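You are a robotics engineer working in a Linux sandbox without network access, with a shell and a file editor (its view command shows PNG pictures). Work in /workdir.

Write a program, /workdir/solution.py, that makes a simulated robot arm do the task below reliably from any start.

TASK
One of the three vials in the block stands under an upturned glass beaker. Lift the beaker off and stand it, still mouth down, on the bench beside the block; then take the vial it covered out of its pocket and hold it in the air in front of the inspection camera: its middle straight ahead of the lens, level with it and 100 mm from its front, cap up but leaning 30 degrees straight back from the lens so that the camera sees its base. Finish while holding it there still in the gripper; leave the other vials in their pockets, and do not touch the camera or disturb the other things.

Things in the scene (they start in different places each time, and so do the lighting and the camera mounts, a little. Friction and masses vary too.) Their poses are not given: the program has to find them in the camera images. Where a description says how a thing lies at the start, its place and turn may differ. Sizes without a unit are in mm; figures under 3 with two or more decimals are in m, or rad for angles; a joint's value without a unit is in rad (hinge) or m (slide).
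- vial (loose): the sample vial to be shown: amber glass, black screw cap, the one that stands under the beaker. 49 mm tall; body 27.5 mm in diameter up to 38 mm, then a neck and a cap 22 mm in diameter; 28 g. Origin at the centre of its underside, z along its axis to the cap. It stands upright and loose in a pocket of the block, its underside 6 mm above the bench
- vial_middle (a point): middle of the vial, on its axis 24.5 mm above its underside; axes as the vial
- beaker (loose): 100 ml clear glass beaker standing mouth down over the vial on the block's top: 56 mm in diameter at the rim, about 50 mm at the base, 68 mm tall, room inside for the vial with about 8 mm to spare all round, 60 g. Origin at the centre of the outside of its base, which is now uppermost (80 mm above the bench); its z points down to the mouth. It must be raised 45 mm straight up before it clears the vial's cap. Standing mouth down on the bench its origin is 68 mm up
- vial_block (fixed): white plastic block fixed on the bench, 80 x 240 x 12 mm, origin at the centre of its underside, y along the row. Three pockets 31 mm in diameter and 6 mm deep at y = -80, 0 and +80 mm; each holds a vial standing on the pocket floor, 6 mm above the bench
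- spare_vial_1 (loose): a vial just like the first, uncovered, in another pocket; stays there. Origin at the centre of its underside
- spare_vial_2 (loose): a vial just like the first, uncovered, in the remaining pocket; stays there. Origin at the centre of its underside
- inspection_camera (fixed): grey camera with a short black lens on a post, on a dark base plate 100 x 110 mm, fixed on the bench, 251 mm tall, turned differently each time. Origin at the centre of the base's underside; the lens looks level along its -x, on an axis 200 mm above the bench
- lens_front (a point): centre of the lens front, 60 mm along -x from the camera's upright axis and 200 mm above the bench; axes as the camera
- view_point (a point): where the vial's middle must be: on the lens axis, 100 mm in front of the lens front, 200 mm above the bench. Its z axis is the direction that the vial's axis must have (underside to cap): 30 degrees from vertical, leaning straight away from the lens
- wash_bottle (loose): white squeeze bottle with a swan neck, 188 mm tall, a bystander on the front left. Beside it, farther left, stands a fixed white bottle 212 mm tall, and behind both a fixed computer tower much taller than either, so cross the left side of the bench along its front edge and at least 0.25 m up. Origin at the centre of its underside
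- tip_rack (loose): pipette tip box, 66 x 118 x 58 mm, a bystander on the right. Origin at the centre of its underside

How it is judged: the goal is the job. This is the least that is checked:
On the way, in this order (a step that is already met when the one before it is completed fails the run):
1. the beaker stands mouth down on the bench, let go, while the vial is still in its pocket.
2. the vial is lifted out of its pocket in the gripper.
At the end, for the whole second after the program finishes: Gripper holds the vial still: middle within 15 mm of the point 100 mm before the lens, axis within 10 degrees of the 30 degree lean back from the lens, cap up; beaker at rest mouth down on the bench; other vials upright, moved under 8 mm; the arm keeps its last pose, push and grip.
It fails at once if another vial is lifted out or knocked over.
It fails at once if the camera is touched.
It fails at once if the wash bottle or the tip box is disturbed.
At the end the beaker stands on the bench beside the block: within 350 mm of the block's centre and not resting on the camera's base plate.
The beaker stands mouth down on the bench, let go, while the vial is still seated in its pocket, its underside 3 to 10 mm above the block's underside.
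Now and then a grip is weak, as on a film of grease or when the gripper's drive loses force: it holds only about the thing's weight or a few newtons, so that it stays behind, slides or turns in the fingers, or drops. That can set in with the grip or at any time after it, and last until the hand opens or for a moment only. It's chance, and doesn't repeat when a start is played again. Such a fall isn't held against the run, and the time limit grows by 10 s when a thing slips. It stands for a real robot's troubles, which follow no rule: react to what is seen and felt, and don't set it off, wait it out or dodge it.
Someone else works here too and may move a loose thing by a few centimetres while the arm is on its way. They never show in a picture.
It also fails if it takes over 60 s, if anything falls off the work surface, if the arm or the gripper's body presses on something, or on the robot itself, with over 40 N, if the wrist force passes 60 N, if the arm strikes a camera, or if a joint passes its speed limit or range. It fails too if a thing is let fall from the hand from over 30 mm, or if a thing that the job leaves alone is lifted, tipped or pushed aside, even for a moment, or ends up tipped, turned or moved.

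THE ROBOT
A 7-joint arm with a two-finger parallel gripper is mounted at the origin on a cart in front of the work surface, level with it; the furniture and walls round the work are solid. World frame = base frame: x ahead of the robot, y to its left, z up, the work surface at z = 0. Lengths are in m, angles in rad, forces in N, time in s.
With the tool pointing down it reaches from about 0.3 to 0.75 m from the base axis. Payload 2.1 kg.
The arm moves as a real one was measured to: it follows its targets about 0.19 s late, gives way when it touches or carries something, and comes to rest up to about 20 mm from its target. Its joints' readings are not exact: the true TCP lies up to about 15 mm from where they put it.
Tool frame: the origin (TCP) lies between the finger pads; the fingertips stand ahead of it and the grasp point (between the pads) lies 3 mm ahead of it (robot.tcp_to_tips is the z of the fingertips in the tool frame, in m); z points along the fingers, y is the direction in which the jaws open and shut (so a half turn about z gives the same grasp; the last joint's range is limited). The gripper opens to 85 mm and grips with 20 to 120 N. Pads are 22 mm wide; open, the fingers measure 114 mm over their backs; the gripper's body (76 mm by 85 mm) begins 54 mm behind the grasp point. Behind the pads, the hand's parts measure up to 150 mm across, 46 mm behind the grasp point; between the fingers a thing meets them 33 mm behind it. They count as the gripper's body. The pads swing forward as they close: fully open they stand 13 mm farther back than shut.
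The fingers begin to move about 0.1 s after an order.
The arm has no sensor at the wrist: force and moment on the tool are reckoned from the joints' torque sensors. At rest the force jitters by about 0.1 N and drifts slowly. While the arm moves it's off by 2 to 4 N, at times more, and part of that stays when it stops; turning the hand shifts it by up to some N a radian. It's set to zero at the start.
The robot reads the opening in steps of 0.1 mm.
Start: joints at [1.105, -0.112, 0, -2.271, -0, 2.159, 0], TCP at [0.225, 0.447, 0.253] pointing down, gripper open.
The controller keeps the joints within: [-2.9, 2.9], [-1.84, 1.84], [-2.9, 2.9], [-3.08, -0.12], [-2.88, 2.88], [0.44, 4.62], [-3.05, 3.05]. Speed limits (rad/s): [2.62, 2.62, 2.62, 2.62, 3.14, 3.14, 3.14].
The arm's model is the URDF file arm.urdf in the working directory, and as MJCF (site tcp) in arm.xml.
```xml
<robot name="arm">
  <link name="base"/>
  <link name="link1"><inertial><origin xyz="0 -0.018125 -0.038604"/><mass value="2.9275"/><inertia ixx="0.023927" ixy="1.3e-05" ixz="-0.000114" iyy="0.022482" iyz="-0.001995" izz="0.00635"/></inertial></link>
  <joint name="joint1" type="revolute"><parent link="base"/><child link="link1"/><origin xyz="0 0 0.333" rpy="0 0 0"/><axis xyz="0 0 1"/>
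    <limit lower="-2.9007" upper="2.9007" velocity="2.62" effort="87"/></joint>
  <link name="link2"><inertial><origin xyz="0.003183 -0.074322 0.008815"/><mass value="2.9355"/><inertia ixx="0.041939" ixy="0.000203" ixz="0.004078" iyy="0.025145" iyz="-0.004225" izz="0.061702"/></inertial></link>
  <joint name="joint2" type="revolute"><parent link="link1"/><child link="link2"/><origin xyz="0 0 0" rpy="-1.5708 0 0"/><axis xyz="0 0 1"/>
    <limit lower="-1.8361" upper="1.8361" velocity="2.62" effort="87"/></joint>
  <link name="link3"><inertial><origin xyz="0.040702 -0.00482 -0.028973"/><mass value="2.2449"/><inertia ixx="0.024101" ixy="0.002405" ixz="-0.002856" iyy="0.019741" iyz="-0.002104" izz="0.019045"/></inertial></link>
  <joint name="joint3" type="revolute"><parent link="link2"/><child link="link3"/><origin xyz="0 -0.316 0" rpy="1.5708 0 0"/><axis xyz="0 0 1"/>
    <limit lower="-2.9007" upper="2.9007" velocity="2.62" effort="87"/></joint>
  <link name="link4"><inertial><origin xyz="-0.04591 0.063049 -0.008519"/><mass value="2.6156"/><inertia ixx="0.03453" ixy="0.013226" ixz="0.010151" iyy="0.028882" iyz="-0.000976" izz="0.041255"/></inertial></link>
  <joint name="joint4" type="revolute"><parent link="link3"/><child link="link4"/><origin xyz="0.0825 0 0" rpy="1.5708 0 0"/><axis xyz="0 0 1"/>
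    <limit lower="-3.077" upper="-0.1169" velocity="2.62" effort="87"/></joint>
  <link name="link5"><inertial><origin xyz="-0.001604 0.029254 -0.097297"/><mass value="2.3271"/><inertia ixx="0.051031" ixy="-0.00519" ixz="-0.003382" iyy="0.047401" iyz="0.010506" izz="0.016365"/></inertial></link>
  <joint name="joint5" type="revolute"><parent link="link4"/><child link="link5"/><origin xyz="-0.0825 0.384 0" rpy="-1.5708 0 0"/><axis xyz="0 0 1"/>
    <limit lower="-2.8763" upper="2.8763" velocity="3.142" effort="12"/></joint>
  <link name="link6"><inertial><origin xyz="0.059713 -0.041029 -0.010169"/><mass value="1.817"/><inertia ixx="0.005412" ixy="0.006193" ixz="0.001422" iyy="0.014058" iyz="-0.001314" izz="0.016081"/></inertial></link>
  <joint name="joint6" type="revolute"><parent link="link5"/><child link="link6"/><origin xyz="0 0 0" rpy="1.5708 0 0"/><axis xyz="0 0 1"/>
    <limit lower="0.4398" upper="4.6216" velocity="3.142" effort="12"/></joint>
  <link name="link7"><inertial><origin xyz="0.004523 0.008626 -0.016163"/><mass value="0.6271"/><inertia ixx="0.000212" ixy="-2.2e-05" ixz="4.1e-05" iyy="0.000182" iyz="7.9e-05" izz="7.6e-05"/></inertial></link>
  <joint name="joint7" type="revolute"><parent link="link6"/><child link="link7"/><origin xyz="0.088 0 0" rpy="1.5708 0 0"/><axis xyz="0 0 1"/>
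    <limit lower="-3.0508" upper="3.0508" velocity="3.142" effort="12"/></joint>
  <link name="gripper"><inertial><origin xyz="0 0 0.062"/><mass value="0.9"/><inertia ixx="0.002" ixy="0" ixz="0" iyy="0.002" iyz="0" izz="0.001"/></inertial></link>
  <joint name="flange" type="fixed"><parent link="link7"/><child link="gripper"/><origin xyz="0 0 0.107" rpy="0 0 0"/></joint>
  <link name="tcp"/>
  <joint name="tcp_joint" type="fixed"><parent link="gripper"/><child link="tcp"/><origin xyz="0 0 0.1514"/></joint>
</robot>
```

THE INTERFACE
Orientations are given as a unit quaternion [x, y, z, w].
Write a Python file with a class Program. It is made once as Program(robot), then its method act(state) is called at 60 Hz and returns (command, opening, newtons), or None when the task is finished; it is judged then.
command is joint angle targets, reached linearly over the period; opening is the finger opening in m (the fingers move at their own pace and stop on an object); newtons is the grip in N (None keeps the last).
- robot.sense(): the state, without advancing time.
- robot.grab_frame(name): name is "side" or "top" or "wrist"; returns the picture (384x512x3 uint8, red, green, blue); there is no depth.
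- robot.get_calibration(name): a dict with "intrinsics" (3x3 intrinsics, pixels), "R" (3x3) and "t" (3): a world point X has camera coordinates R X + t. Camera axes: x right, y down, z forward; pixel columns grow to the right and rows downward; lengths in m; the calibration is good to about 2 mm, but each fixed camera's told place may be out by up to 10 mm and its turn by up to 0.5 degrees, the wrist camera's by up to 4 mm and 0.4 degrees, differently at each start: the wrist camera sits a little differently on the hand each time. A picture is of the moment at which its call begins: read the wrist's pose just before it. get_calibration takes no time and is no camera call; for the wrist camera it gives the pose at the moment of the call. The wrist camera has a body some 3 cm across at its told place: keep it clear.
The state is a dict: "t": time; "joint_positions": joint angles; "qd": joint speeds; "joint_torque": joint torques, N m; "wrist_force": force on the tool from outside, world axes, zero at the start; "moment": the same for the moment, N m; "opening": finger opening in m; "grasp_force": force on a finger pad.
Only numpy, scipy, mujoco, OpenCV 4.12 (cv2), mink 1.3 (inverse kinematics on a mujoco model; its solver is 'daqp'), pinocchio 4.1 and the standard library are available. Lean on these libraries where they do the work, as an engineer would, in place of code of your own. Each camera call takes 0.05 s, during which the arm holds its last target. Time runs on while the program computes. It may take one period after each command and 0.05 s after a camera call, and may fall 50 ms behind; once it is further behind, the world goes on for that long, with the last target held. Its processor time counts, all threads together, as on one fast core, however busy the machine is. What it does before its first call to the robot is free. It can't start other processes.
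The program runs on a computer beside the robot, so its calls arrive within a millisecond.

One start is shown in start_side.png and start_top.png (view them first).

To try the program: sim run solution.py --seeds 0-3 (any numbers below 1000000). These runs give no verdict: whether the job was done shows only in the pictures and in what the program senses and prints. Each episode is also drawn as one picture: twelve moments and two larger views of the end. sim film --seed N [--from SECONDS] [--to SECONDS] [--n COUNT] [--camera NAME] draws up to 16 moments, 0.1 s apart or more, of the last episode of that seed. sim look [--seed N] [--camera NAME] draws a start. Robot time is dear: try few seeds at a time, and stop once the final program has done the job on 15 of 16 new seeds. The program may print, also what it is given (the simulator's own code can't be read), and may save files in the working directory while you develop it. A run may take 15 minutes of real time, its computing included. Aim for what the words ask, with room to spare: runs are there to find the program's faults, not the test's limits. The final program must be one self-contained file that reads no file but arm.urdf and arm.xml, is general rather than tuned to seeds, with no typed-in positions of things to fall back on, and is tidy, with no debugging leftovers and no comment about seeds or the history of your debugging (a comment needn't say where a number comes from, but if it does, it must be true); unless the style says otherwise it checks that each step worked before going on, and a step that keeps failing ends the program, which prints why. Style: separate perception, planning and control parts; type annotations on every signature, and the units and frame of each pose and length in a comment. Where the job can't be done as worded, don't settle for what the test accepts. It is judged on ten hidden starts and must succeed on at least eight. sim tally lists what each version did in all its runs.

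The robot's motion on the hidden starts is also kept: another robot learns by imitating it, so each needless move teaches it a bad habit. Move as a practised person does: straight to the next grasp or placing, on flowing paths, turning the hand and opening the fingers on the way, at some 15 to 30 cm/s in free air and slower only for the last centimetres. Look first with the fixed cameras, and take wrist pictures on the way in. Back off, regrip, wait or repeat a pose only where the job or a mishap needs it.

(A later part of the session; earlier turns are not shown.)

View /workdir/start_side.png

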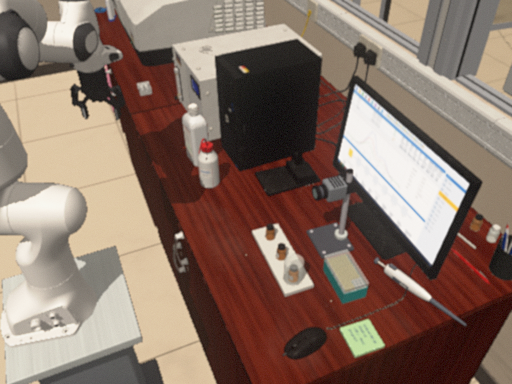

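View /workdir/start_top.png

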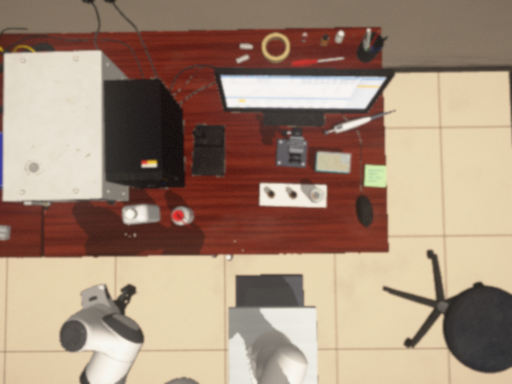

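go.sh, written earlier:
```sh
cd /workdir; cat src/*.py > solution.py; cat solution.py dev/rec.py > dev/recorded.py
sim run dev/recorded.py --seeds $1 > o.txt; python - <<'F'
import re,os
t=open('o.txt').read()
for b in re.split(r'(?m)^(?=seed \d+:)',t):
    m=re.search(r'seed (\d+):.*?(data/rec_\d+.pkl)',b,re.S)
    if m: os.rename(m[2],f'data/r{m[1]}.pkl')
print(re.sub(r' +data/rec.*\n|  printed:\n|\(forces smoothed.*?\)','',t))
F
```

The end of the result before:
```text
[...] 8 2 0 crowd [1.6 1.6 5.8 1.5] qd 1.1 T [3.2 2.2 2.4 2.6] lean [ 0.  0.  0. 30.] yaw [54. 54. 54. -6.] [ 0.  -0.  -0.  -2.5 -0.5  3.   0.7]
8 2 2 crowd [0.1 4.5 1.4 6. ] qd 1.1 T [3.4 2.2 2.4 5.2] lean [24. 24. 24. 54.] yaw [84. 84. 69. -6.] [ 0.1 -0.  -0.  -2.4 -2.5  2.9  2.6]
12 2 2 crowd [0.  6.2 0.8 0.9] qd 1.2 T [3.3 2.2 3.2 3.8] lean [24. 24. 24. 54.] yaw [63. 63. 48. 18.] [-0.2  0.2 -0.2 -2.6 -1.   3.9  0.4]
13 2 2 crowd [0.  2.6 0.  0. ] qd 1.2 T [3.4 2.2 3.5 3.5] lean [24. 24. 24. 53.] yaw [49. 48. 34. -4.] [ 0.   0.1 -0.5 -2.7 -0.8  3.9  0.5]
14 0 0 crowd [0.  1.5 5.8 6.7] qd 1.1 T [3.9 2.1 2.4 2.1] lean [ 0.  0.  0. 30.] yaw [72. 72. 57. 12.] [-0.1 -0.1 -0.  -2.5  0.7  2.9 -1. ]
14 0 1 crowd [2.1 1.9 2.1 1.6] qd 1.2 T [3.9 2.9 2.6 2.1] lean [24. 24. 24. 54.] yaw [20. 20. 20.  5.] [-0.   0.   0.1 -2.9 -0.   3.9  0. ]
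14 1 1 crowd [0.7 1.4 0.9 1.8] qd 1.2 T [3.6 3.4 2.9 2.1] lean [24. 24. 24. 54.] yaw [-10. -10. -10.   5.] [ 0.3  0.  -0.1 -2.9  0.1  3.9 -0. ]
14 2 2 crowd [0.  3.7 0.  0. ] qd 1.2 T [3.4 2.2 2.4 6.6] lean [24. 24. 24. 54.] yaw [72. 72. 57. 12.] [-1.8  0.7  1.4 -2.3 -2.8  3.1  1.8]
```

```bash
cd /workdir; PYTHONPATH=dev python - <<'E'
from ed import sub
sub('src/d_plan.py',('''        joints, bend = [], np.zeros(7)
        for pose, posture in knots:
            joints.append(self.kinematics.refine(pose, posture + bend))
            bend = joints[-1] - posture
''','''        joints = [self.kinematics.refine(pose, posture, passing=True) for pose, posture in knots]
'''),('''near: Array) -> Array:
        """The joint angles closest to near that put the TCP at pose."""
''','''near: Array, passing: bool = False) -> Array:
        """The joint angles closest to near that put the TCP at pose.

        In a passing pose the hand's lean may give a little, which keeps the wrist calm at its singularity.
        """
        self.reach.set_orientation_cost(0.05 if passing else [0.3, 0.3, 0.05])
'''),("1.0, [0.3, 0.3, 0.05], lm","1.0, 1.0, lm"))
E
cat src/*.py > solution.py; python dev/mc.py | cut -c1-170; bash dev/go.sh 19 "('v',1.2,.2,.006)"; bash dev/go.sh 24 "('b',1.0,.3,.006)"; bash dev/go.sh 28 "('v',.75,.2,.006)"; bash dev/go.sh 3; python dev/show.py 3; cp pics/p.png pics/p2.png; python dev/ends.py 19 24 28 3
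```

View /workdir/pics/w.png

View /workdir/pics/p2.png

```text
3 0 1 crowd [5.5 5.2 0.  0. ] qd 1.2 T [4.6 2.4 2.5 2.1] lean [24. 24. 32. 62.] yaw [-3. -3. 12. -3.] [-0.5  0.3 -0.1 -2.7 -0.5  4.1  0.1]
3 1 1 crowd [3.9 3.6 4.  3.1] qd 1.2 T [4.2 2.2 2.4 2. ] lean [24. 24. 24. 54.] yaw [-18. -18. -18.  -3.] [-0.3  0.1 -0.  -2.8 -0.4  3.8  0.1]
3 2 1 crowd [0.  1.7 0.3 0. ] qd 1.2 T [4.  2.7 2.7 2.1] lean [24. 24. 24. 54.] yaw [-18. -18. -18.  -3.] [-0.1  0.1 -0.  -2.8 -0.   3.8  0. ]
5 1 0 crowd [0.  1.5 5.8 0. ] qd 1.1 T [3.5 2.2 2.4 2. ] lean [ 0.  0.  0. 30.] yaw [61. 61. 61. 16.] [ 0.1 -0.2 -0.1 -2.7  0.7  2.9 -0.9]
5 2 2 crowd [1.9 2.4 0.  0. ] qd 1.2 T [3.5 2.2 2.4 3.9] lean [24. 24. 24. 54.] yaw [76. 76. 76. 16.] [-0.3  0.1 -0.1 -2.8 -0.8  3.9  0.2]
6 0 1 crowd [0.  1.5 0.  2.7] qd 1.1 T [4.2 2.2 2.4 2.8] lean [24. 24. 24. 54.] yaw [30. 30. 30. 15.] [-0.3  0.2 -0.1 -2.6 -0.8  3.9  0.3]
6 1 1 crowd [0.  1.5 0.  0. ] qd 1.2 T [3.9 2.2 2.4 2.7] lean [24. 24. 24. 54.] yaw [30. 30. 30. 15.] [-0.1  0.1 -0.1 -2.9 -0.5  3.9  0.1]
6 2 1 crowd [0.3 1.5 5.2 4.6] qd 1.2 T [3.6 2.2 2.9 2.1] lean [24. 24. 24. 52.] yaw [ 30.  30.  30. -28.] [ 0.4 -0.   0.1 -2.9  0.6  3.8  0.2]
8 2 0 crowd [1.6 1.6 5.8 1.5] qd 1.1 T [3.2 2.2 2.4 2.6] lean [ 0.  0.  0. 30.] yaw [54. 54. 54. -6.] [ 0.  -0.  -0.  -2.5 -0.5  3.   0.7]
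8 2 2 crowd [0.3 4.6 0.9 4.1] qd 1.2 T [3.5 2.2 2.4 3.2] lean [24. 24. 24. 54.] yaw [84. 84. 69. -6.] [ 0.2  0.2  0.1 -2.7  0.5  3.8 -0.2]
12 2 2 crowd [0.  6.5 0.8 0.8] qd 1.2 T [3.3 2.2 3.5 2.5] lean [24. 24. 24. 54.] yaw [63. 63. 48. 18.] [-0.4  0.2 -0.1 -2.6 -1.   3.9  0.4]
13 2 2 crowd [0.  2.9 0.  0. ] qd 1.2 T [3.5 2.2 3.4 2.4] lean [24. 24. 24. 54.] yaw [49. 49. 34. -4.] [-0.3  0.1 -0.1 -2.7 -0.8  3.9  0.4]
14 0 0 crowd [0.  1.5 5.8 6.7] qd 1.1 T [3.9 2.1 2.4 2.1] lean [ 0.  0.  0. 30.] yaw [72. 72. 57. 12.] [-0.1 -0.1 -0.  -2.5  0.7  2.9 -1. ]
14 0 1 crowd [0.  1.8 3.4 2.7] qd 1.2 T [3.9 3.2 2.9 2.1] lean [24. 24. 24. 54.] yaw [20. 20. 20.  5.] [ 0.1  0.  -0.  -2.9 -0.   3.9  0. ]
14 1 1 crowd [0.  1.6 2.1 1.8] qd 1.2 T [3.6 3.1 2.8 2.1] lean [24. 24. 24. 54.] yaw [-10. -10. -10.   5.] [ 0.2  0.   0.  -2.9  0.1  3.9 -0. ]
14 2 2 crowd [0.  3.8 0.  0. ] qd 1.2 T [3.5 2.2 2.4 3.5] lean [24. 24. 24. 54.] yaw [72. 72. 57. 12.] [-0.4  0.2 -0.1 -2.6 -1.   3.9  0.4]
seed 19: ran (32.61 s, 1.38 s of it while the program computed)
  peaks : {'wrist_N': 8.49, 'joint_speed': 0.44}
    11.0 s: the vial is gone from the hand
    20.2 s: the vial is not seen where it was put
seed 19 drawn, picture: /workdir/pics/film_49_19.png
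1 run

seed 24: ran (42.98 s, 0.75 s of it while the program computed)
  peaks : {'wrist_N': 12.38, 'joint_speed': 0.5}
    5.9 s: the beaker is gone from the hand
    14.9 s: the beaker slipped as it was lifted
    25.1 s: the beaker lay too awkwardly to be turned upright, so it was laid in the open
seed 24 drawn, picture: /workdir/pics/film_50_24.png
1 run

seed 28: ran (33.36 s, 1.21 s of it while the program computed)
  peaks : {'wrist_N': 7.01, 'joint_speed': 0.44}
    5.6 s: the beaker slipped as it was lifted
    12.7 s: the vial is gone from the hand
    20.9 s: the vial lay too awkwardly to be turned upright, so it was laid in the open
seed 28 drawn, picture: /workdir/pics/film_51_28.png
1 run

seed 3: ran (14.09 s, 0.21 s of it while the program computed)
  peaks : {'wrist_N': 4.79, 'joint_speed': 0.41}
seed 3 drawn, picture: /workdir/pics/film_52_3.png
1 run
```

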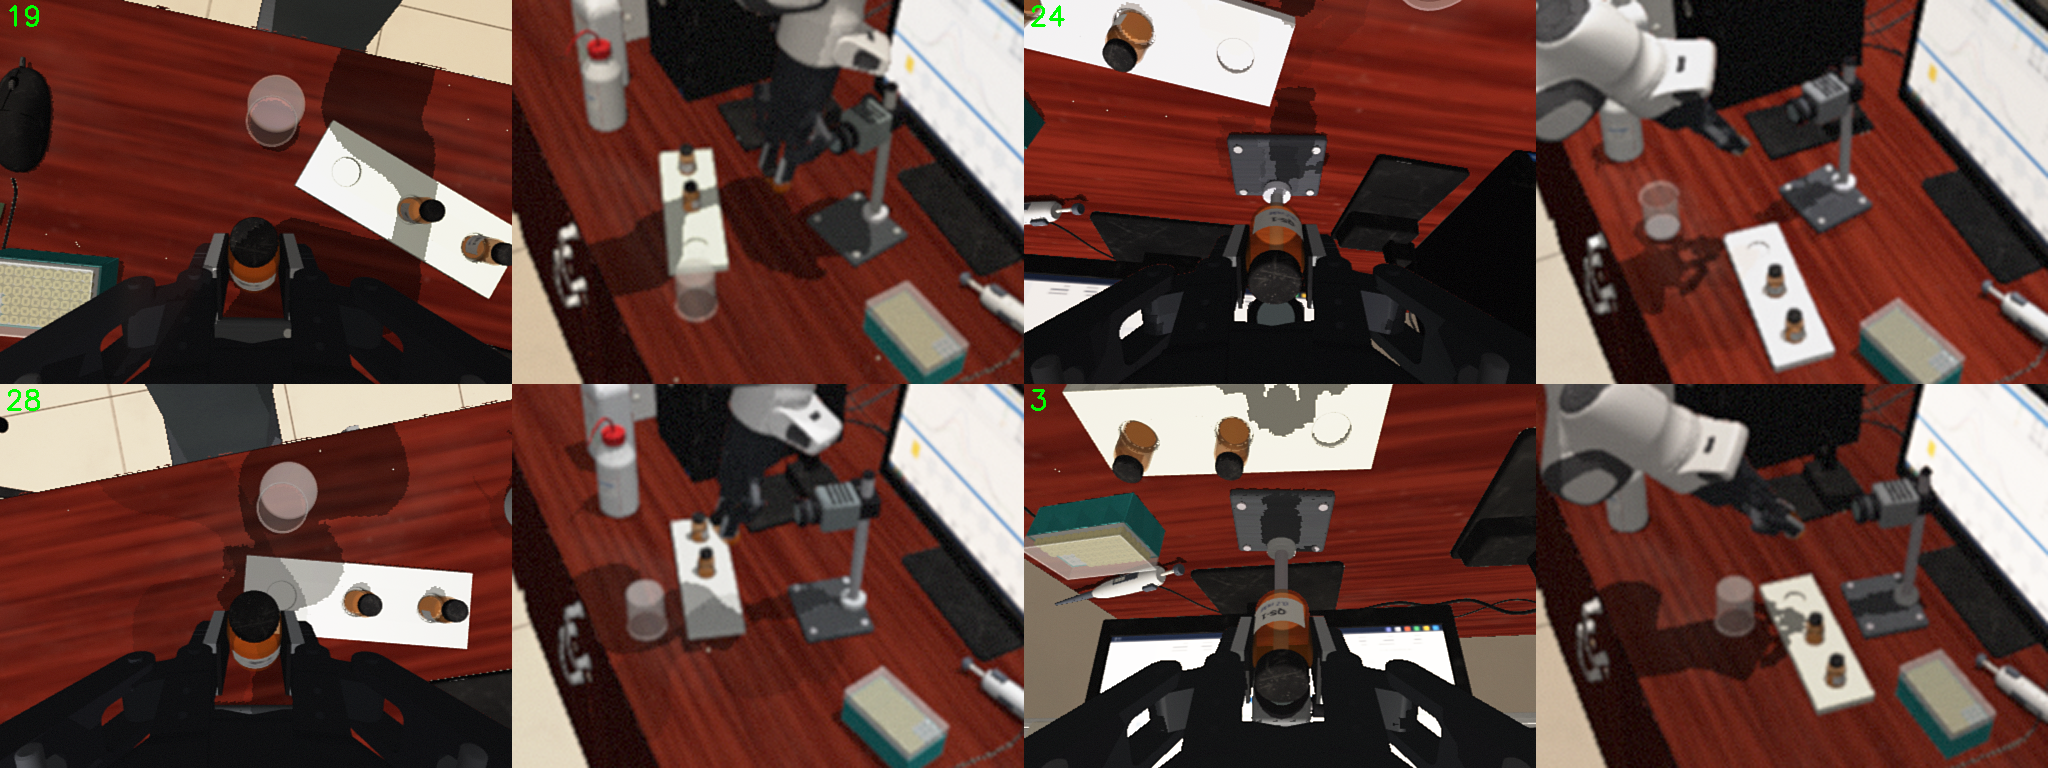

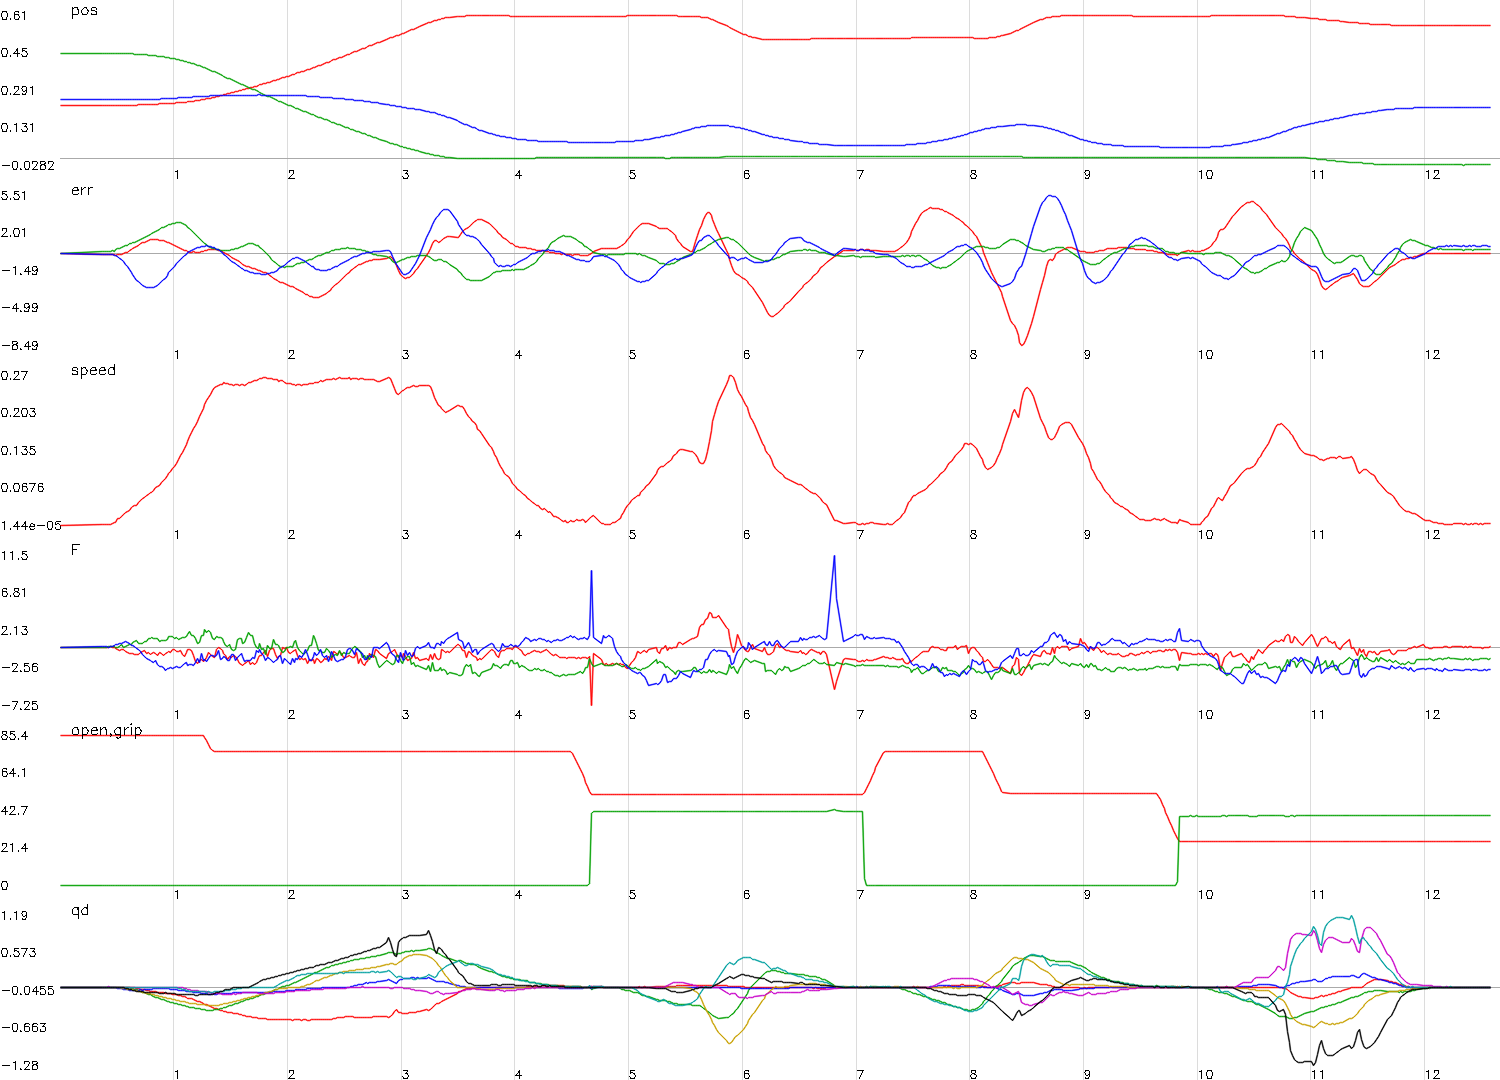

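```bash
cd /workdir; cp data/r24.pkl data/r2024.pkl; cat > dev/t9.py <<'E'
from t2 import *
log,fr=load(28);print([(round(l[0]['t'],2),round(l[0]['grasp_force']),round(l[0]['opening']*1e3,1)) for l in log if 4.2<l[0]['t']<5.6][::4])
B2=replace(BEAKER,outline=np.vstack([BEAKER.outline,ring(-.032,.028,0,np.pi,10)]))
for s in(1024,2024):
  log,fr=load(s);b=find_block(make_view(*fr[1][2:]))
  for st,T,v in views(fr):
    if st['t']<5: b=sight_block(v,b,.01) or b
    elif st['grasp_force']<5 and st['t']>5.8:
        at,sc=search([v],BEAKER,np.array([.41,.03,.03]),b,lambda p:p[0]>.36 and p[1]<.25)
        if sc<.4: continue
        r=[fit_shifted(v,t,Placement(at.middle,g*at.axis),.009)[1] for t in(BEAKER,B2,replace(B2,patches=())) for g in(1,-1)];print(s,'%.1f'%st['t'],'z%.2f'%T.p[2],(at.axis*10).round(),np.round(r,2)*100)
E
python dev/t9.py
```

```text
[(4.21, 42, 52.1), (4.28, 42, 52.1), (4.34, 42, 52.1), (4.41, 10, 53.0), (4.53, 2, 53.2), (4.59, 3, 52.8), (4.66, 5, 52.5), (4.72, 5, 52.4), (4.79, 5, 52.4), (4.86, 6, 52.4), (4.92, 8, 52.4), (4.99, 5, 52.6), (5.06, 6, 52.9), (5.12, 5, 53.0), (5.19, 5, 53.2), (5.26, 5, 53.3), (5.33, 5, 53.3), (5.39, 5, 53.3), (5.46, 5, 53.3), (5.53, 5, 53.3), (5.59, 0, 61.6)]
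1024 5.8 z0.12 [-10.  -0.   0.] [60. 61. 53. 63. 54. 57.]
1024 6.5 z0.12 [10. -0.  0.] [63. 62. 64. 56. 60. 56.]
1024 7.6 z0.17 [-10.   0.   0.] [63. 63. 57. 65. 57. 63.]
1024 7.9 z0.17 [-10.   0.   0.] [63. 63. 57. 65. 57. 62.]
1024 9.1 z0.20 [10. -0.  0.] [58. 58. 59. 59. 53. 58.]
1024 9.4 z0.17 [-10.  -0.   0.] [61. 51. 57. 50. 51. 47.]
1024 9.7 z0.11 [-10.   0.   0.] [53. 41. 46. 41. 42. 38.]
1024 12.0 z0.17 [-10.   0.   0.] [49. 45. 44. 44. 44. 39.]
1024 13.3 z0.21 [-10.   0.   0.] [59. 50. 55. 47. 54. 43.]
1024 13.6 z0.17 [-10.  -0.   0.] [63. 52. 56. 48. 52. 44.]
1024 13.9 z0.10 [-10.  -0.   0.] [53. 43. 47. 40. 43. 37.]
1024 16.3 z0.17 [-10.   0.   0.] [49. 46. 44. 45. 44. 39.]
1024 16.6 z0.16 [10. -0.  0.] [46. 49. 44. 43. 39. 43.]
1024 17.9 z0.17 [-10.  -0.   0.] [62. 49. 56. 49. 52. 46.]
1024 18.2 z0.12 [-10.  -0.   0.] [64. 52. 57. 47. 52. 43.]
1024 18.3 z0.10 [-10.  -0.   0.] [54. 40. 47. 38. 41. 34.]
1024 19.7 z0.17 [-10.   0.   0.] [53. 47. 49. 48. 48. 43.]
1024 21.0 z0.22 [-10.  -0.   0.] [57. 53. 54. 52. 51. 48.]
1024 21.3 z0.18 [-10.  -0.   0.] [62. 51. 54. 51. 51. 48.]
1024 21.5 z0.11 [-10.  -0.   0.] [63. 52. 56. 47. 52. 43.]
1024 21.7 z0.10 [-10.  -0.   0.] [53. 42. 46. 40. 42. 36.]
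2024 5.9 z0.12 [-10.   1.   0.] [56. 56. 51. 60. 51. 54.]
2024 6.5 z0.12 [10. -1.  0.] [59. 59. 61. 53. 57. 53.]
2024 8.2 z0.17 [-10.   1.   0.] [50. 45. 45. 43. 44. 39.]
2024 8.6 z0.17 [-10.   1.   0.] [50. 45. 44. 44. 44. 39.]
2024 9.8 z0.15 [10. -1.  0.] [56. 52. 53. 48. 46. 48.]
2024 10.4 z0.10 [10. -1.  0.] [62. 52. 53. 48. 38. 48.]
2024 11.0 z0.09 [10. -1.  0.] [55. 44. 47. 40. 36. 40.]
2024 18.8 z0.17 [10. -1.  0.] [59. 53. 54. 49. 47. 49.]
2024 19.2 z0.17 [10. -1.  0.] [59. 53. 54. 49. 46. 49.]
2024 20.4 z0.08 [10. -1.  0.] [60. 59. 53. 53. 46. 47.]
2024 25.1 z0.05 [5. 9. 0.] [52. 49. 47. 50. 40. 46.]
2024 25.2 z0.05 [5. 9. 0.] [54. 49. 49. 51. 42. 47.]
2024 27.0 z0.10 [-5. -9.  0.] [57. 54. 57. 57. 50. 50.]
2024 28.8 z0.09 [5. 9. 0.] [64. 47. 56. 46. 47. 44.]
2024 30.1 z0.08 [5. 9. 0.] [59. 38. 60. 38. 47. 33.]
2024 36.1 z0.06 [-0.  0. 10.] [61. 67. 60. 65. 53. 57.]
2024 37.5 z0.14 [ 0. -0. 10.] [50. 52. 45. 53. 35. 48.]
2024 37.8 z0.13 [ 0. -0. 10.] [52. 71. 50. 73. 45. 67.]
```

```bash
cd /workdir; PYTHONPATH=dev python - <<'E'
from ed import sub
sub('src/c_things.py',("def fit_fallen(",'''def base_foremost(view: View, at: Placement) -> Placement:
    """A beaker's placement (m, world) with the axis reversed if it lies with its flared lip at the top end."""
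    across = unit(np.cross(at.axis, at.middle - view.camera.p))
    lip = grid(np.outer([-1, 1], np.linspace(0.024, 0.030, 7)).ravel(), np.linspace(0.028, 0.036, 9))
    ends = np.array([at.middle + lip @ [across, sign * at.axis] for sign in (-1, 1)])
    mouth, base = pale(sample(view.image, view.project(ends))).sum(axis=1)
    return Placement(at.middle, -at.axis) if abs(at.axis[2]) < 0.7 and base > mouth else at


def fit_fallen('''),("        fits = [(at, score) for at, score in fits if at.axis[2] > 0.7 or","        fits = [(base_foremost(view, at), score) for at, score in fits\n                if at.axis[2] > 0.7 or"))
E
cat src/*.py > solution.py; python dev/t9.py | tail -38 | cut -c1-36 | paste - - -
```

```text
1024 6.5 z0.12 [-10.   0.  -0.] [62.	1024 7.6 z0.17 [-10.   0.   0.] [63.	1024 7.9 z0.17 [-10.   0.   0.] [63.
1024 9.1 z0.20 [-10.   0.  -0.] [58.	1024 9.4 z0.17 [-10.  -0.   0.] [61.	1024 9.7 z0.11 [10. -0. -0.] [41. 53
1024 12.0 z0.17 [10. -0. -0.] [45. 4	1024 13.3 z0.21 [-10.   0.   0.] [59	1024 13.6 z0.17 [-10.  -0.   0.] [63
1024 13.9 z0.10 [10.  0. -0.] [43. 5	1024 16.3 z0.17 [10. -0. -0.] [46. 4	1024 16.6 z0.16 [10. -0.  0.] [46. 4
1024 17.9 z0.17 [-10.  -0.   0.] [62	1024 18.2 z0.12 [10.  0. -0.] [52. 6	1024 18.3 z0.10 [10.  0. -0.] [40. 5
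1024 19.7 z0.17 [10. -0. -0.] [47. 5	1024 21.0 z0.22 [-10.  -0.   0.] [57	1024 21.3 z0.18 [-10.  -0.   0.] [62
1024 21.5 z0.11 [10.  0. -0.] [52. 6	1024 21.7 z0.10 [10.  0. -0.] [42. 5	2024 5.9 z0.12 [-10.   1.   0.] [56.
2024 6.5 z0.12 [-10.   1.  -0.] [59.	2024 8.2 z0.17 [10. -1. -0.] [45. 50	2024 8.6 z0.17 [10. -1. -0.] [45. 50
2024 9.8 z0.15 [-10.   1.  -0.] [52.	2024 10.4 z0.10 [-10.   1.  -0.] [52	2024 11.0 z0.09 [-10.   1.  -0.] [44
2024 18.8 z0.17 [-10.   1.  -0.] [53	2024 19.2 z0.17 [-10.   1.  -0.] [53	2024 20.4 z0.08 [-10.   1.  -0.] [59
2024 25.1 z0.05 [5. 9. 0.] [52. 49. 	2024 25.2 z0.05 [5. 9. 0.] [54. 49. 	2024 27.0 z0.10 [ 5.  9. -0.] [54. 5
2024 28.8 z0.09 [5. 9. 0.] [64. 47. 	2024 30.1 z0.08 [5. 9. 0.] [59. 38. 	2024 36.1 z0.06 [-0.  0. 10.] [61. 6
2024 37.5 z0.14 [ 0. -0. 10.] [50. 5	2024 37.8 z0.13 [ 0. -0. 10.] [52. 7
```

```bash
cd /workdir; python - <<'E'
import sys;sys.path.insert(0,'dev')
from show import *
log,fr=load(2024);T=np.array([f[1]['t'] for f in fr])
sheet([cv2.putText(fr[i][3].copy(),'%.1f'%T[i],(5,20),0,.6,(0,255,0),2) for i in [abs(T-t).argmin() for t in(6.5,8.2,10.4,13,14.9,18.8,25.2,27,28.8,30.1,36.1,37.8)]],'pics/w.png',4)
E
```

View /workdir/pics/w.png

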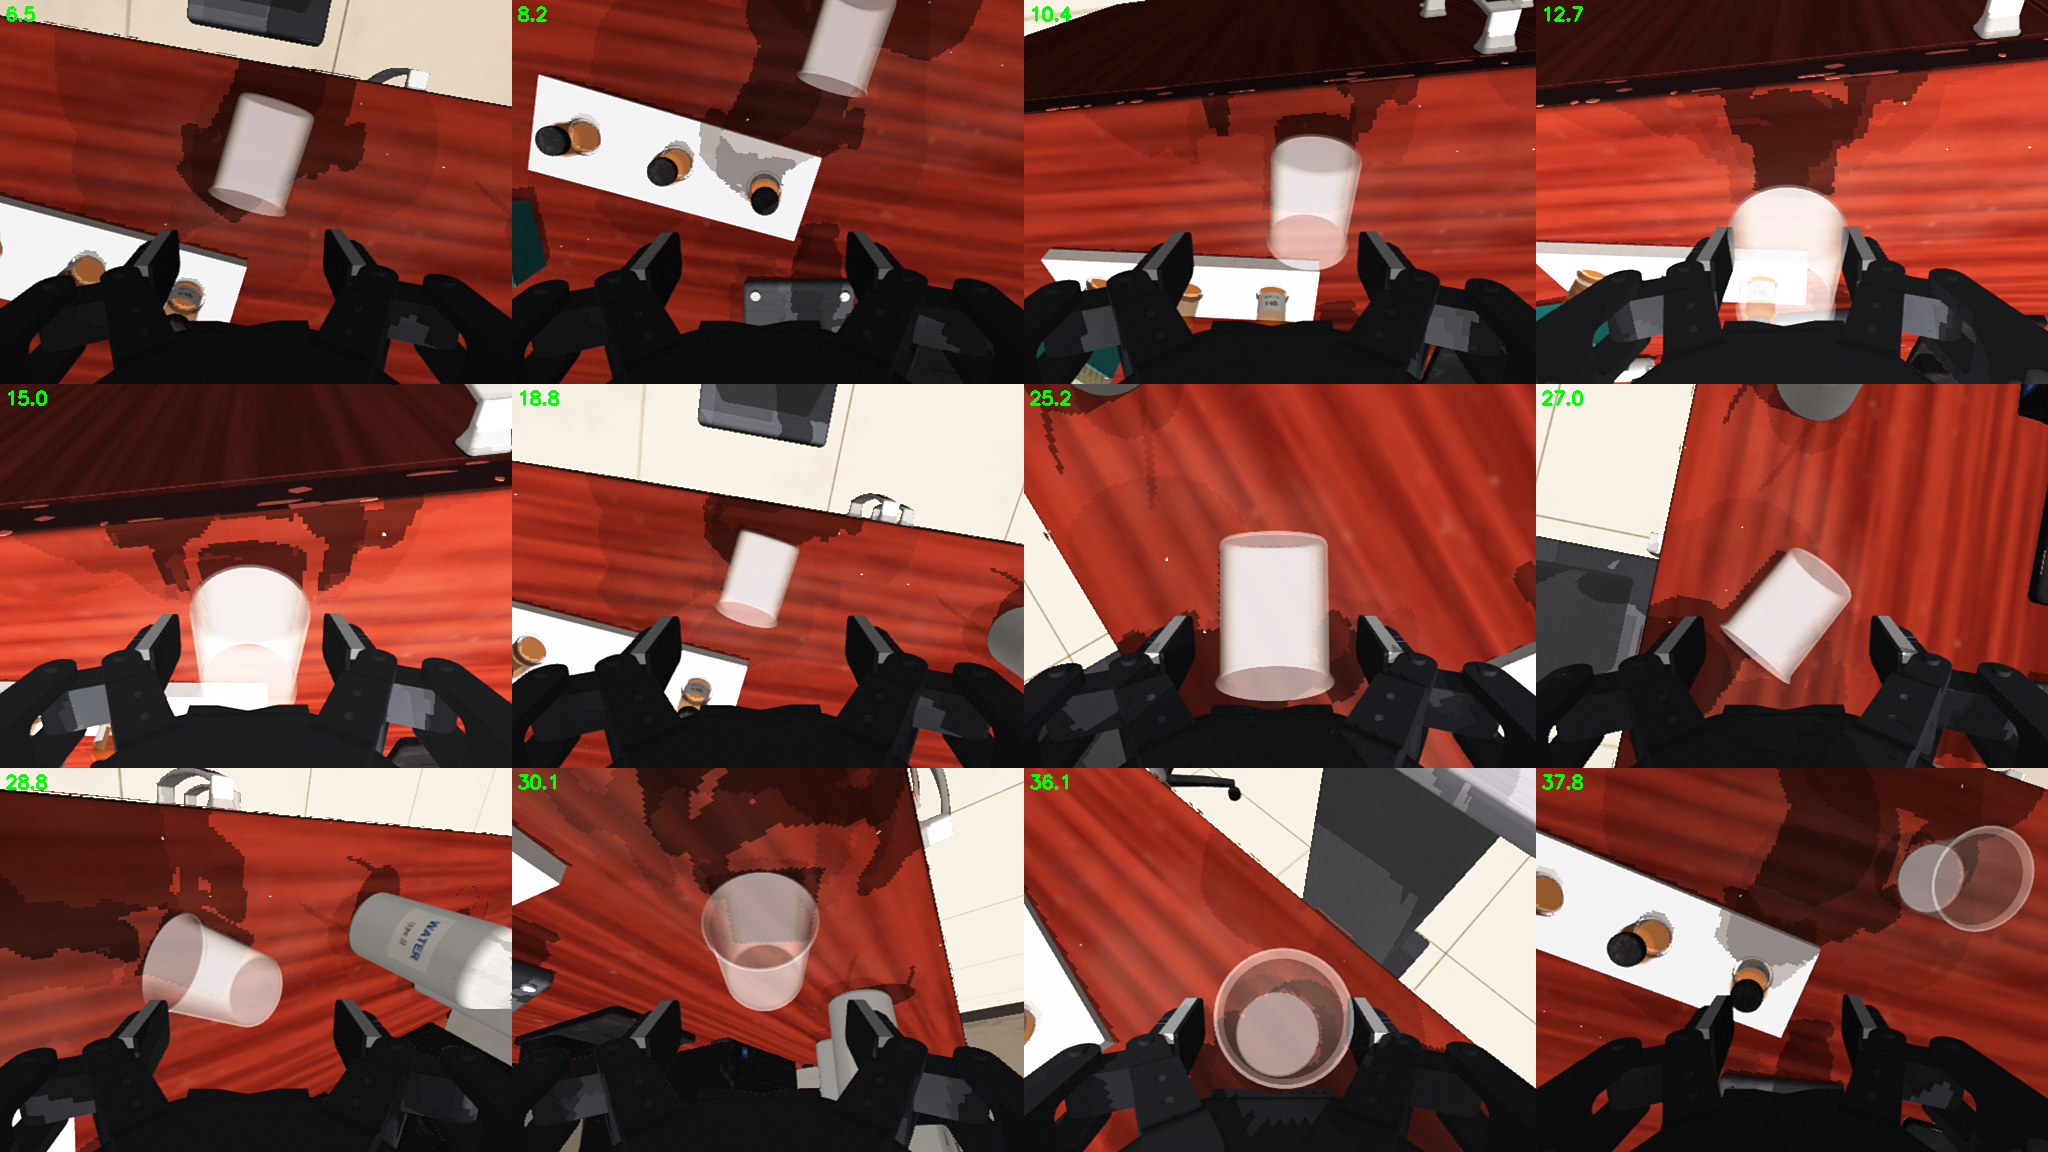

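```bash
cd /workdir; PYTHONPATH=dev python - <<'E'
from ed import sub
s=open('src/f_task.py').read()
a=s.index("            found, score = fit_shifted(view, thing, last, 0.009)");b=s.index("        raise Failure(f\"the {thing.name} cannot")
s=s[:a]+'''            unmoved, unmoved_score = fit_shifted(view, thing, last, 0.009)
            best, score = search([view], thing, last.middle, scene.block, possible)
            if (unmoved_score > max(thing.sure, score - 0.06) and distance(unmoved.middle, last.middle) < 0.008
                    and best.axis @ last.axis > -0.5):
                scene.placements[thing] = unmoved
                return
            if arm.tool.p[2] > scene.bench_height + 0.12:  # a new attitude is trusted only from well above
                if score > thing.sure and view.is_central(best.middle):
                    scene.placements[thing] = best
                    yield from arm.run(WATCH_PERIOD)
                    continue
                if score <= thing.sure:
                    views = [self.cameras.fixed(name, scene.block) for name in ("side", "top")]
                    for view in views:
                        hide_vials(view, scene.spare_vials())
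                    best, _ = search(views, thing, last.middle, scene.block, possible)
                scene.placements[thing] = best
            self.reach_for(thing, self.planner.lookout(thing, scene.stand.yaw))
            yield from arm.advance()
'''+s[b:]
open('src/f_task.py','w').write(s)
sub('src/b_see.py',("    def bench_map(self",'''    def is_central(self, point: Array) -> bool:
        """Whether a point (m, world) is well away from the picture's border."""
        return bool(np.all(np.abs(self.project(point) - self.K[:2, 2]) < 0.6 * self.K[:2, 2]))

    def bench_map(self'''))
E
cat src/*.py > solution.py; wc -l solution.py; awk 'length>120{print FILENAME":"FNR": "$0}' src/*.py; cat src/f_task.py src/e_ctl.py
```

```text
1348 solution.py
src/b_see.py:86:         linkage = [(half + 0.002, tip - 0.035), (half + 0.022, tip - 0.035), (0.08, -0.05), (0.08, -0.09), (0.015, -0.09)]
src/b_see.py:186:     white = view.visible * np.where((redness(view.image) < 0) & (view.image[..., 1] > 60), np.float32(1), np.float32(-1))
src/b_see.py:215:     patch = np.array([[x, y, VIAL.height] for x in np.linspace(-0.006, 0.006, 5) for y in np.linspace(-0.006, 0.006, 5)])
src/d_plan.py:110:         if thing is BEAKER and (gap_to_box(point, self.block, BLOCK_SIZE) > 0.16 or distance(point, self.bottle) < 0.09):
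TRIES = 5  # for each step
LIFT = 0.05  # m straight up with a thing before moving across
SHAFT = 0.04  # m straight down to a grasp or a placing, and straight up after letting go
WATCH_PERIOD = 0.3  # s between looks at a thing in the hand


class Job:
    """The steps of the task, each checked and tried again after a mishap; m, world, unless noted."""

    def __init__(self, cameras: Cameras, arm: Arm) -> None:
        self.cameras, self.arm, self.kinematics = cameras, arm, arm.kinematics
        self.scene = self.survey()
        self.planner = Planner(self.kinematics, self.scene)
        self.held = Placement(np.zeros(3), -UP)  # the thing in the hand, tool frame
        self.held_opening = 0.0  # m, as read when the thing was gripped
        self.last_seen: tuple[View, Placement] | None = None  # the picture that held is based on, and the thing in it

    def survey(self) -> Scene:
        """Calibrate the wrist camera on the fingers and map the bench with the fixed cameras."""
        self.cameras.mount = mount_error(self.cameras.told("wrist"), self.arm.tool, self.arm.state["opening"])
        top = self.cameras.told("top")
        block, bottle, free = find_block(top), find_wash_bottle(top), find_free_bench(top)
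        stand = find_stand([top, self.cameras.fixed("side", block)])
        covered = find_covered_pocket(top, block)
        beaker = block.apply(POCKET_FLOORS[covered] * [1, 1, 0] + (BLOCK_SIZE[2] + BEAKER.height / 2) * UP)
        return Scene(block, stand, bottle, covered, free, find_clutter(free, block, stand, bottle),
                     {BEAKER: Placement(beaker, UP)})

    def steps(self) -> Steps:
        yield from self.persist(BEAKER, self.uncover)
        self.scene.placements[VIAL] = Placement(self.scene.seated_vials()[self.scene.covered], UP)
        yield from self.persist(VIAL, self.show)

    def persist(self, thing: Thing, step: Callable[[], Steps]) -> Steps:
        """Do a step on a thing, finding the thing anew after each mishap."""
        for attempt in range(TRIES):
            try:
                if attempt:
                    yield from self.relocate(thing)
                return (yield from step())
            except Mishap as mishap:
                print(f"{self.arm.time:.1f} s: {mishap}")
        raise Failure(f"handling the {thing.name} went wrong {TRIES} times")

    def uncover(self) -> Steps:
        """Stand the beaker on the bench."""
        if not self.scene.stands_on_bench(BEAKER):
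            yield from self.take(BEAKER)
            yield from self.lift(BEAKER, self.planner.parking(BEAKER, self.held, self.arm.tool), SHAFT)
            yield from self.put_down(BEAKER)

    def show(self) -> Steps:
        """Bring the vial to rest before the lens; if the grip fails on the way, stand it down for a new one."""
        arm, scene = self.arm, self.scene
        yield from self.take(VIAL)
        yield from self.lift(VIAL, self.planner.showing(self.held), 0.0)
        deadline = np.inf
        while arm.time < deadline:
            before, was_moving = arm.tool, arm.moving
            view, firm = yield from self.watch(VIAL)
            if not firm:
                yield from arm.halt()
                self.carry_to(VIAL, self.planner.parking(VIAL, self.held, arm.tool), 0.0, SHAFT)
                yield from self.put_down(VIAL)
                raise Mishap("the grip on the vial gave way, so it was stood on the bench")
            if was_moving and deadline == np.inf and arm.remaining < 0.06:
                stand = fit_box([view], scene.stand, PLATE_SIZE, 10, (10, 5, 3, 2), 0.004)
                if stand and distance(stand.apply(VIEW_POINT), scene.stand.apply(VIEW_POINT)) < 0.015:
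                    scene.stand = stand
            goal = scene.view_point
            if distance(self.kinematics.forward(arm.goal).apply(self.held.middle), goal.middle) > 0.002:
                arm.goal = self.planner.aligned(arm.goal, self.held, goal)
            if arm.remaining == 0.0:
                deadline = min(deadline, arm.time + 4.0)
                vial = self.held.moved(arm.tool)
                arm.touching = distance(vial.middle, goal.middle) < 0.004 and angle(vial.axis, goal.axis) < 0.05
                if arm.touching and distance(before.p, arm.tool.p) < 0.0007:
                    return
        raise Failure("the vial does not come to rest before the lens")

    def look(self) -> Steps:
        """Take a wrist picture without stopping; returns the view."""
        yield self.arm.command(CAMERA_TIME / 2)
        return self.cameras.wrist(self.arm.tool, self.arm.state["opening"])

    def take(self, thing: Thing) -> Steps:
        """Go to a thing, correcting the aim with wrist pictures on the way in, and grip it."""
        arm, scene = self.arm, self.scene
        grasp = self.planner.grasp(thing, scene.stand.yaw)
        planned = scene.placements[thing].moved(self.kinematics.forward(grasp).inverse())
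        self.reach_for(thing, grasp)
        yield from arm.advance(lambda: arm.travelled > 1.5 * SHAFT)
        arm.opening = thing.opening
        seen = arm.remaining < 0.06
        for mark in (0.24, 0.15, 0.09, 0.04):
            if arm.remaining > mark:
                yield from arm.advance(lambda: arm.remaining < mark)
                view = yield from self.look()
                block = sight_block(view, scene.block, 0.003 if seen else 0.01)
                if block and (not seen or distance(block.p, scene.block.p) < 0.015):
                    scene.anchor(block)
                found, score = fit_shifted(view, thing, scene.placements[thing], 0.009 if seen else 0.018)
                if score > thing.sure:
                    scene.placements[thing] = found
                seen = score > thing.sure * (0.7 if seen else 1.0)
                arm.goal = self.planner.aligned(arm.goal, planned, scene.placements[thing])
        if not seen:
            yield from arm.halt()
            raise Mishap(f"the {thing.name} is not where it was")
        yield from arm.advance()
        yield from self.grip(thing)
        if angle(self.held.axis, -UP) > MOST_SLANT:
            yield from self.lift(thing, self.planner.parking(thing, self.held, arm.tool, lying=True), SHAFT)
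            yield from self.put_down(thing, HANDY_AXIS)
            raise Mishap(f"the {thing.name} lay too awkwardly to be turned upright, so it was laid in the open")

    def reach_for(self, thing: Thing, goal: Array) -> None:
        """Set off with the empty hand to joint angles (rad), passing the wash bottle high and in front."""
        start, end, bottle = self.arm.tool.p, self.kinematics.forward(goal).p, self.scene.bottle
        via = bottle + [-0.12, -0.08, 0.31] if start[1] > bottle[1] > end[1] else None
        lift = float(np.clip(self.scene.bench_height + 0.09 - start[2], 0.0, 0.06))
        drop = float(np.clip(self.scene.bench_height + 0.12 - end[2], 0.0, SHAFT if lift else 0.06))
        self.arm.follow(self.planner.route(self.arm.reference, goal, lift, drop, thing,
                                           hand_spheres(thing.opening), via))

    def grip(self, thing: Thing) -> Steps:
        """Close the fingers on a thing and check its width and the force."""
        arm = self.arm

        def squeezing() -> bool:
            return arm.state["grasp_force"] > 0.6 * GRIP

        arm.opening = 0.0
        yield from arm.run(0.2)
        arm.touching = True
        yield from arm.run(0.7, lambda: squeezing() and arm.state["opening"] < thing.width + 0.0012)
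        view = yield from self.look()
        self.held_opening = arm.state["opening"]
        if not squeezing() or abs(self.held_opening - thing.width) > 0.004:
            yield from self.let_go(thing)
            raise Mishap(f"no firm grip on the {thing.name}")
        at = self.scene.placements[thing].moved(arm.tool.inverse())
        centred = Placement(at.middle * [1, 0, 1], unit(at.axis * [1, 0, 1]))
        self.held = find_slip(view, thing, arm.tool, centred, 0.2) or centred
        self.last_seen = view, self.held.moved(arm.tool)

    def carry_to(self, thing: Thing, goal: Array, lift: float, drop: float) -> None:
        """Set off with the thing in the hand to joint angles (rad); lift and drop (m) as in Planner.route."""
        self.arm.follow(self.planner.route(self.arm.reference, goal, lift, drop, thing,
                                           load_spheres(thing, self.held)))

    def lift(self, thing: Thing, goal: Array, drop: float) -> Steps:
        """Set off with a thing and see that it comes along; if it slips, lower it to where it was."""
        arm, origin = self.arm, self.arm.reference
        self.carry_to(thing, goal, LIFT, drop)
        for mark in (0.35 * LIFT, LIFT):
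            firm = True
            while firm and arm.travelled < mark:
                _, firm = yield from self.watch(thing, lambda: arm.travelled >= mark, 1.0)
            if not firm:
                yield from arm.halt()
                self.check_in_hand(thing)
                arm.follow(self.planner.direct(arm.reference, origin))
                arm.wanted_pace = 0.6
                yield from arm.run(3.0, lambda: not arm.moving or self.touched_down() or self.hand_empty(thing))
                yield from self.let_go(thing)
                raise Mishap(f"the {thing.name} slipped as it was lifted")

    def watch(self, thing: Thing, until: Callable[[], bool] = lambda: False, seconds: float = WATCH_PERIOD) -> Steps:
        """Carry a thing on for a time (s), until a condition holds or until the grip changes, then look at it.

        Returns the view and whether the grip is still firm.
        """
        felt = self.feels_firm()
        yield from self.arm.run(seconds, lambda: until() or self.hand_empty(thing) or self.feels_firm() != felt)
        view = yield from self.look()
        self.check_in_hand(thing)
        before, at = self.last_seen
        if image_shift(before, view, thing, at) >= 2:
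            if slipped := find_slip(view, thing, self.arm.tool, self.held, thing.lead):
                self.held, self.last_seen = slipped, (view, slipped.moved(self.arm.tool))
                return view, False
        return view, self.feels_firm()

    def feels_firm(self) -> bool:
        state = self.arm.state
        return state["grasp_force"] > 0.3 * GRIP and abs(state["opening"] - self.held_opening) < 0.003

    def hand_empty(self, thing: Thing) -> bool:
        return self.arm.state["opening"] < thing.width - 0.012

    def check_in_hand(self, thing: Thing) -> None:
        if self.hand_empty(thing):
            raise Mishap(f"the {thing.name} is gone from the hand")

    def touched_down(self) -> bool:
        return self.arm.remaining < SHAFT and self.arm.push[2] > 6.0

    def put_down(self, thing: Thing, axis: Array = UP) -> Steps:
        """Finish the move that puts a thing on the bench with an axis (world), let go and see that it stays."""
        arm = self.arm
        goal = Placement(self.kinematics.forward(arm.goal).apply(self.held.middle), axis)
        while arm.moving and not self.touched_down():
            _, firm = yield from self.watch(thing, lambda: not arm.moving or self.touched_down())
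            if not firm:
                arm.wanted_pace = 0.5
                arm.goal = self.planner.aligned(arm.goal, self.held, goal)
        yield from self.let_go(thing)
        view = yield from self.look()
        self.scene.placements[thing], score = fit_shifted(view, thing, Placement(goal.middle + PRESS * UP, axis), 0.012)
        if score < thing.sure:
            raise Mishap(f"the {thing.name} is not seen where it was put")

    def let_go(self, thing: Thing) -> Steps:
        arm = self.arm
        yield from arm.halt()
        arm.touching, arm.opening = True, thing.opening
        if not (yield from arm.run(1.5, lambda: arm.state["opening"] > thing.width + 0.012)):
            raise Failure("the fingers do not open")

    def relocate(self, thing: Thing) -> Steps:
        """Find where a thing has come to rest, going over to it if the wrist camera does not see it well."""
        arm, scene = self.arm, self.scene
        possible = partial(scene.may_rest_at, thing)
        yield from self.let_go(thing)
        for _ in range(10):
            view = yield from self.look()
            hide_vials(view, scene.spare_vials())
            last = scene.placements[thing]
            unmoved, unmoved_score = fit_shifted(view, thing, last, 0.009)
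            best, score = search([view], thing, last.middle, scene.block, possible)
            if (unmoved_score > max(thing.sure, score - 0.06) and distance(unmoved.middle, last.middle) < 0.008
                    and best.axis @ last.axis > -0.5):
                scene.placements[thing] = unmoved
                return
            if arm.tool.p[2] > scene.bench_height + 0.12:  # a new attitude is trusted only from well above
                if score > thing.sure and view.is_central(best.middle):
                    scene.placements[thing] = best
                    yield from arm.run(WATCH_PERIOD)
                    continue
                if score <= thing.sure:
                    views = [self.cameras.fixed(name, scene.block) for name in ("side", "top")]
                    for view in views:
                        hide_vials(view, scene.spare_vials())
                    best, _ = search(views, thing, last.middle, scene.block, possible)
                scene.placements[thing] = best
            self.reach_for(thing, self.planner.lookout(thing, scene.stand.yaw))
            yield from arm.advance()
        raise Failure(f"the {thing.name} cannot be found at rest")


class Program:
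    """The interface to the robot: one command a period until the job is done or has failed."""

    def __init__(self, robot: Any) -> None:
        cv2.setNumThreads(1)
        self.cameras, self.kinematics = Cameras(robot), Kinematics()
        self.arm: Arm | None = None
        self.steps: Steps | None = None

    def act(self, state: State) -> Command | None:
        try:
            if self.arm is None:
                self.arm = Arm(self.kinematics, state)
                self.steps = Job(self.cameras, self.arm).steps()
            self.arm.state = state
            return next(self.steps, None)
        except Failure as failure:
            print(f"Stopped: {failure}")
            return None
# ---------------------------------------------------------------------------------------------------
# Control
# ---------------------------------------------------------------------------------------------------

JOINT_STIFFNESS = np.diag([50.0, 38.0, 62.0, 31.0, 44.0, 31.0, 12.5])  # N m/rad
TOOL_STIFFNESS = np.diag([310.0] * 3 + [11.0] * 3)  # N/m and N m/rad
JOINT_DAMPING = np.diag([4.6, 6.8, 5.7, 5.7, 3.4, 2.3, 1.1])  # N m s/rad
TOOL_DAMPING = np.diag([23.0] * 3 + [1.2] * 3)  # N s/m and N m s/rad
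JOINT_FRICTION = np.array([1.0, 0.9, 0.65, 0.7, 0.65, 0.55, 0.45])  # N m
LAG = 0.10  # s by which the joints still trail the reference with the feed-forward
CAMERA_TIME = 0.05  # s for which a camera call holds the arm's target
GRIP = 40.0  # N
BUMP = 15.0  # N: a new force above this stops a move


class Arm:
    """Makes the soft, lagging arm follow trajectories: feed-forward of its dynamics and a PI loop."""

    def __init__(self, kinematics: Kinematics, state: State) -> None:
        self.kinematics, self.state = kinematics, state
        self.opening = float(state["opening"])  # m, as ordered
        self.reference = np.array(state["joint_positions"])  # rad
        self.history = deque([(state["t"], self.reference)], maxlen=12)  # s and rad
        self.integral, self.sliding = np.zeros(7), np.zeros(7)  # rad, and each joint's direction of travel
        self.force_bias = np.zeros(3)  # N, world: the slowly changing error of the reckoned force
        self.follow(Trajectory(np.tile(self.reference, (2, 1)), np.zeros(2)))

    def follow(self, trajectory: Trajectory) -> None:
        velocity = np.gradient(trajectory.q, PERIOD, axis=0)
        acceleration = uniform_filter1d(np.gradient(velocity, PERIOD, axis=0), 5, axis=0)
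        velocity[-1] = acceleration[-1] = 0.0
        self.table, self.marks = np.stack([trajectory.q, velocity, acceleration], axis=1), trajectory.travelled
        self.touching = False  # in contact the integral is held, lest it wind up
        self.index = 0.0  # row of the table that the reference has reached
        self.pace = self.wanted_pace = 1.0  # share of the planned speed
        self.goal = trajectory.q[-1]  # rad; may be amended on the way
        self.amendment, self.amendment_rate = np.zeros(7), np.zeros(7)  # rad and rad/s

    @property
    def time(self) -> float:
        return self.state["t"]

    @property
    def tool(self) -> Pose:
        """Pose of the TCP by the joint readings, m, world."""
        return self.kinematics.forward(self.state["joint_positions"])

    @property
    def push(self) -> Array:
        """The force (N, world) that has newly come to act on the tool."""
        return self.state["wrist_force"] - self.force_bias

    @property
    def travelled(self) -> float:
        """Length (m) of the path behind the reference."""
        return float(self.marks[int(self.index)])

    @property
    def remaining(self) -> float:
        """Length (m) of the path ahead of the reference."""
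        return float(self.marks[-1]) - self.travelled

    @property
    def moving(self) -> bool:
        amending = np.abs(self.goal - self.table[-1, 0] - self.amendment).max() > 0.002
        return self.pace > 0.0 and (self.index < len(self.table) - 1 or amending)

    def command(self, lead: float = 0.0) -> Command:
        """The command for this period; lead (s) aims ahead, for a target that will be held longer."""
        dt = min(self.time - self.history[-1][0], PERIOD + CAMERA_TIME) if self.index > 0 else PERIOD
        self.pace = max(self.pace - dt / 0.15, self.wanted_pace)
        self.index = min(self.index + self.pace * dt / PERIOD, len(self.table) - 1)
        row = min(int(self.index), len(self.table) - 2)
        q, velocity, acceleration = self.table[row] + (self.index - row) * (self.table[row + 1] - self.table[row])
        for _ in range(max(round(dt / PERIOD), 1)):
            missing = self.goal - self.table[-1, 0] - self.amendment
            self.amendment_rate += PERIOD * (42.0 * missing - 11.0 * self.amendment_rate)
            self.amendment += PERIOD * self.amendment_rate
        self.reference, velocity = q + self.amendment, self.pace * velocity + self.amendment_rate
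        self.history.append((self.time, self.reference))
        self.force_bias += np.clip(2.0 * self.push, -4.0, 4.0) * dt

        times, references = zip(*self.history)
        due = np.array([np.interp(self.time - LAG, times, joint) for joint in np.transpose(references)])
        error = due - self.state["joint_positions"]
        if not self.touching:
            self.integral = np.clip(self.integral + 3.0 * dt * error, -0.06, 0.06)
        self.sliding += (np.sign(velocity) - self.sliding) * np.minimum(np.abs(velocity) * dt / 0.001, 0.3)
        jacobian, torque = self.kinematics.dynamics(self.reference, self.pace ** 2 * acceleration)
        torque += (JOINT_DAMPING + jacobian.T @ TOOL_DAMPING @ jacobian) @ velocity + JOINT_FRICTION * self.sliding
        pull = np.linalg.solve(JOINT_STIFFNESS + jacobian.T @ TOOL_STIFFNESS @ jacobian, torque)
        target = self.reference + lead * velocity + pull + 0.4 * error + self.integral
        return np.clip(target, self.kinematics.lower, self.kinematics.upper), self.opening, GRIP

    def run(self, seconds: float, until: Callable[[], bool] = lambda: False) -> Steps:
        """Carry on for a time (s) or until a condition holds; returns whether it did."""
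        end = self.time + seconds
        while not until():
            if self.time >= end:
                return False
            yield self.command()
        return True

    def advance(self, until: Callable[[], bool] = lambda: False) -> Steps:
        """Carry on to the end of the move or until a condition holds; stops on meeting an obstacle."""
        while self.moving and not until():
            if self.travelled > 0.01 and np.linalg.norm(self.push) > BUMP:
                yield from self.halt()
                raise Mishap("the hand met something on its way")
            yield self.command()

    def halt(self) -> Steps:
        """Brake along the path."""
        self.wanted_pace = 0.0
        yield from self.run(0.3, lambda: not self.moving)
```

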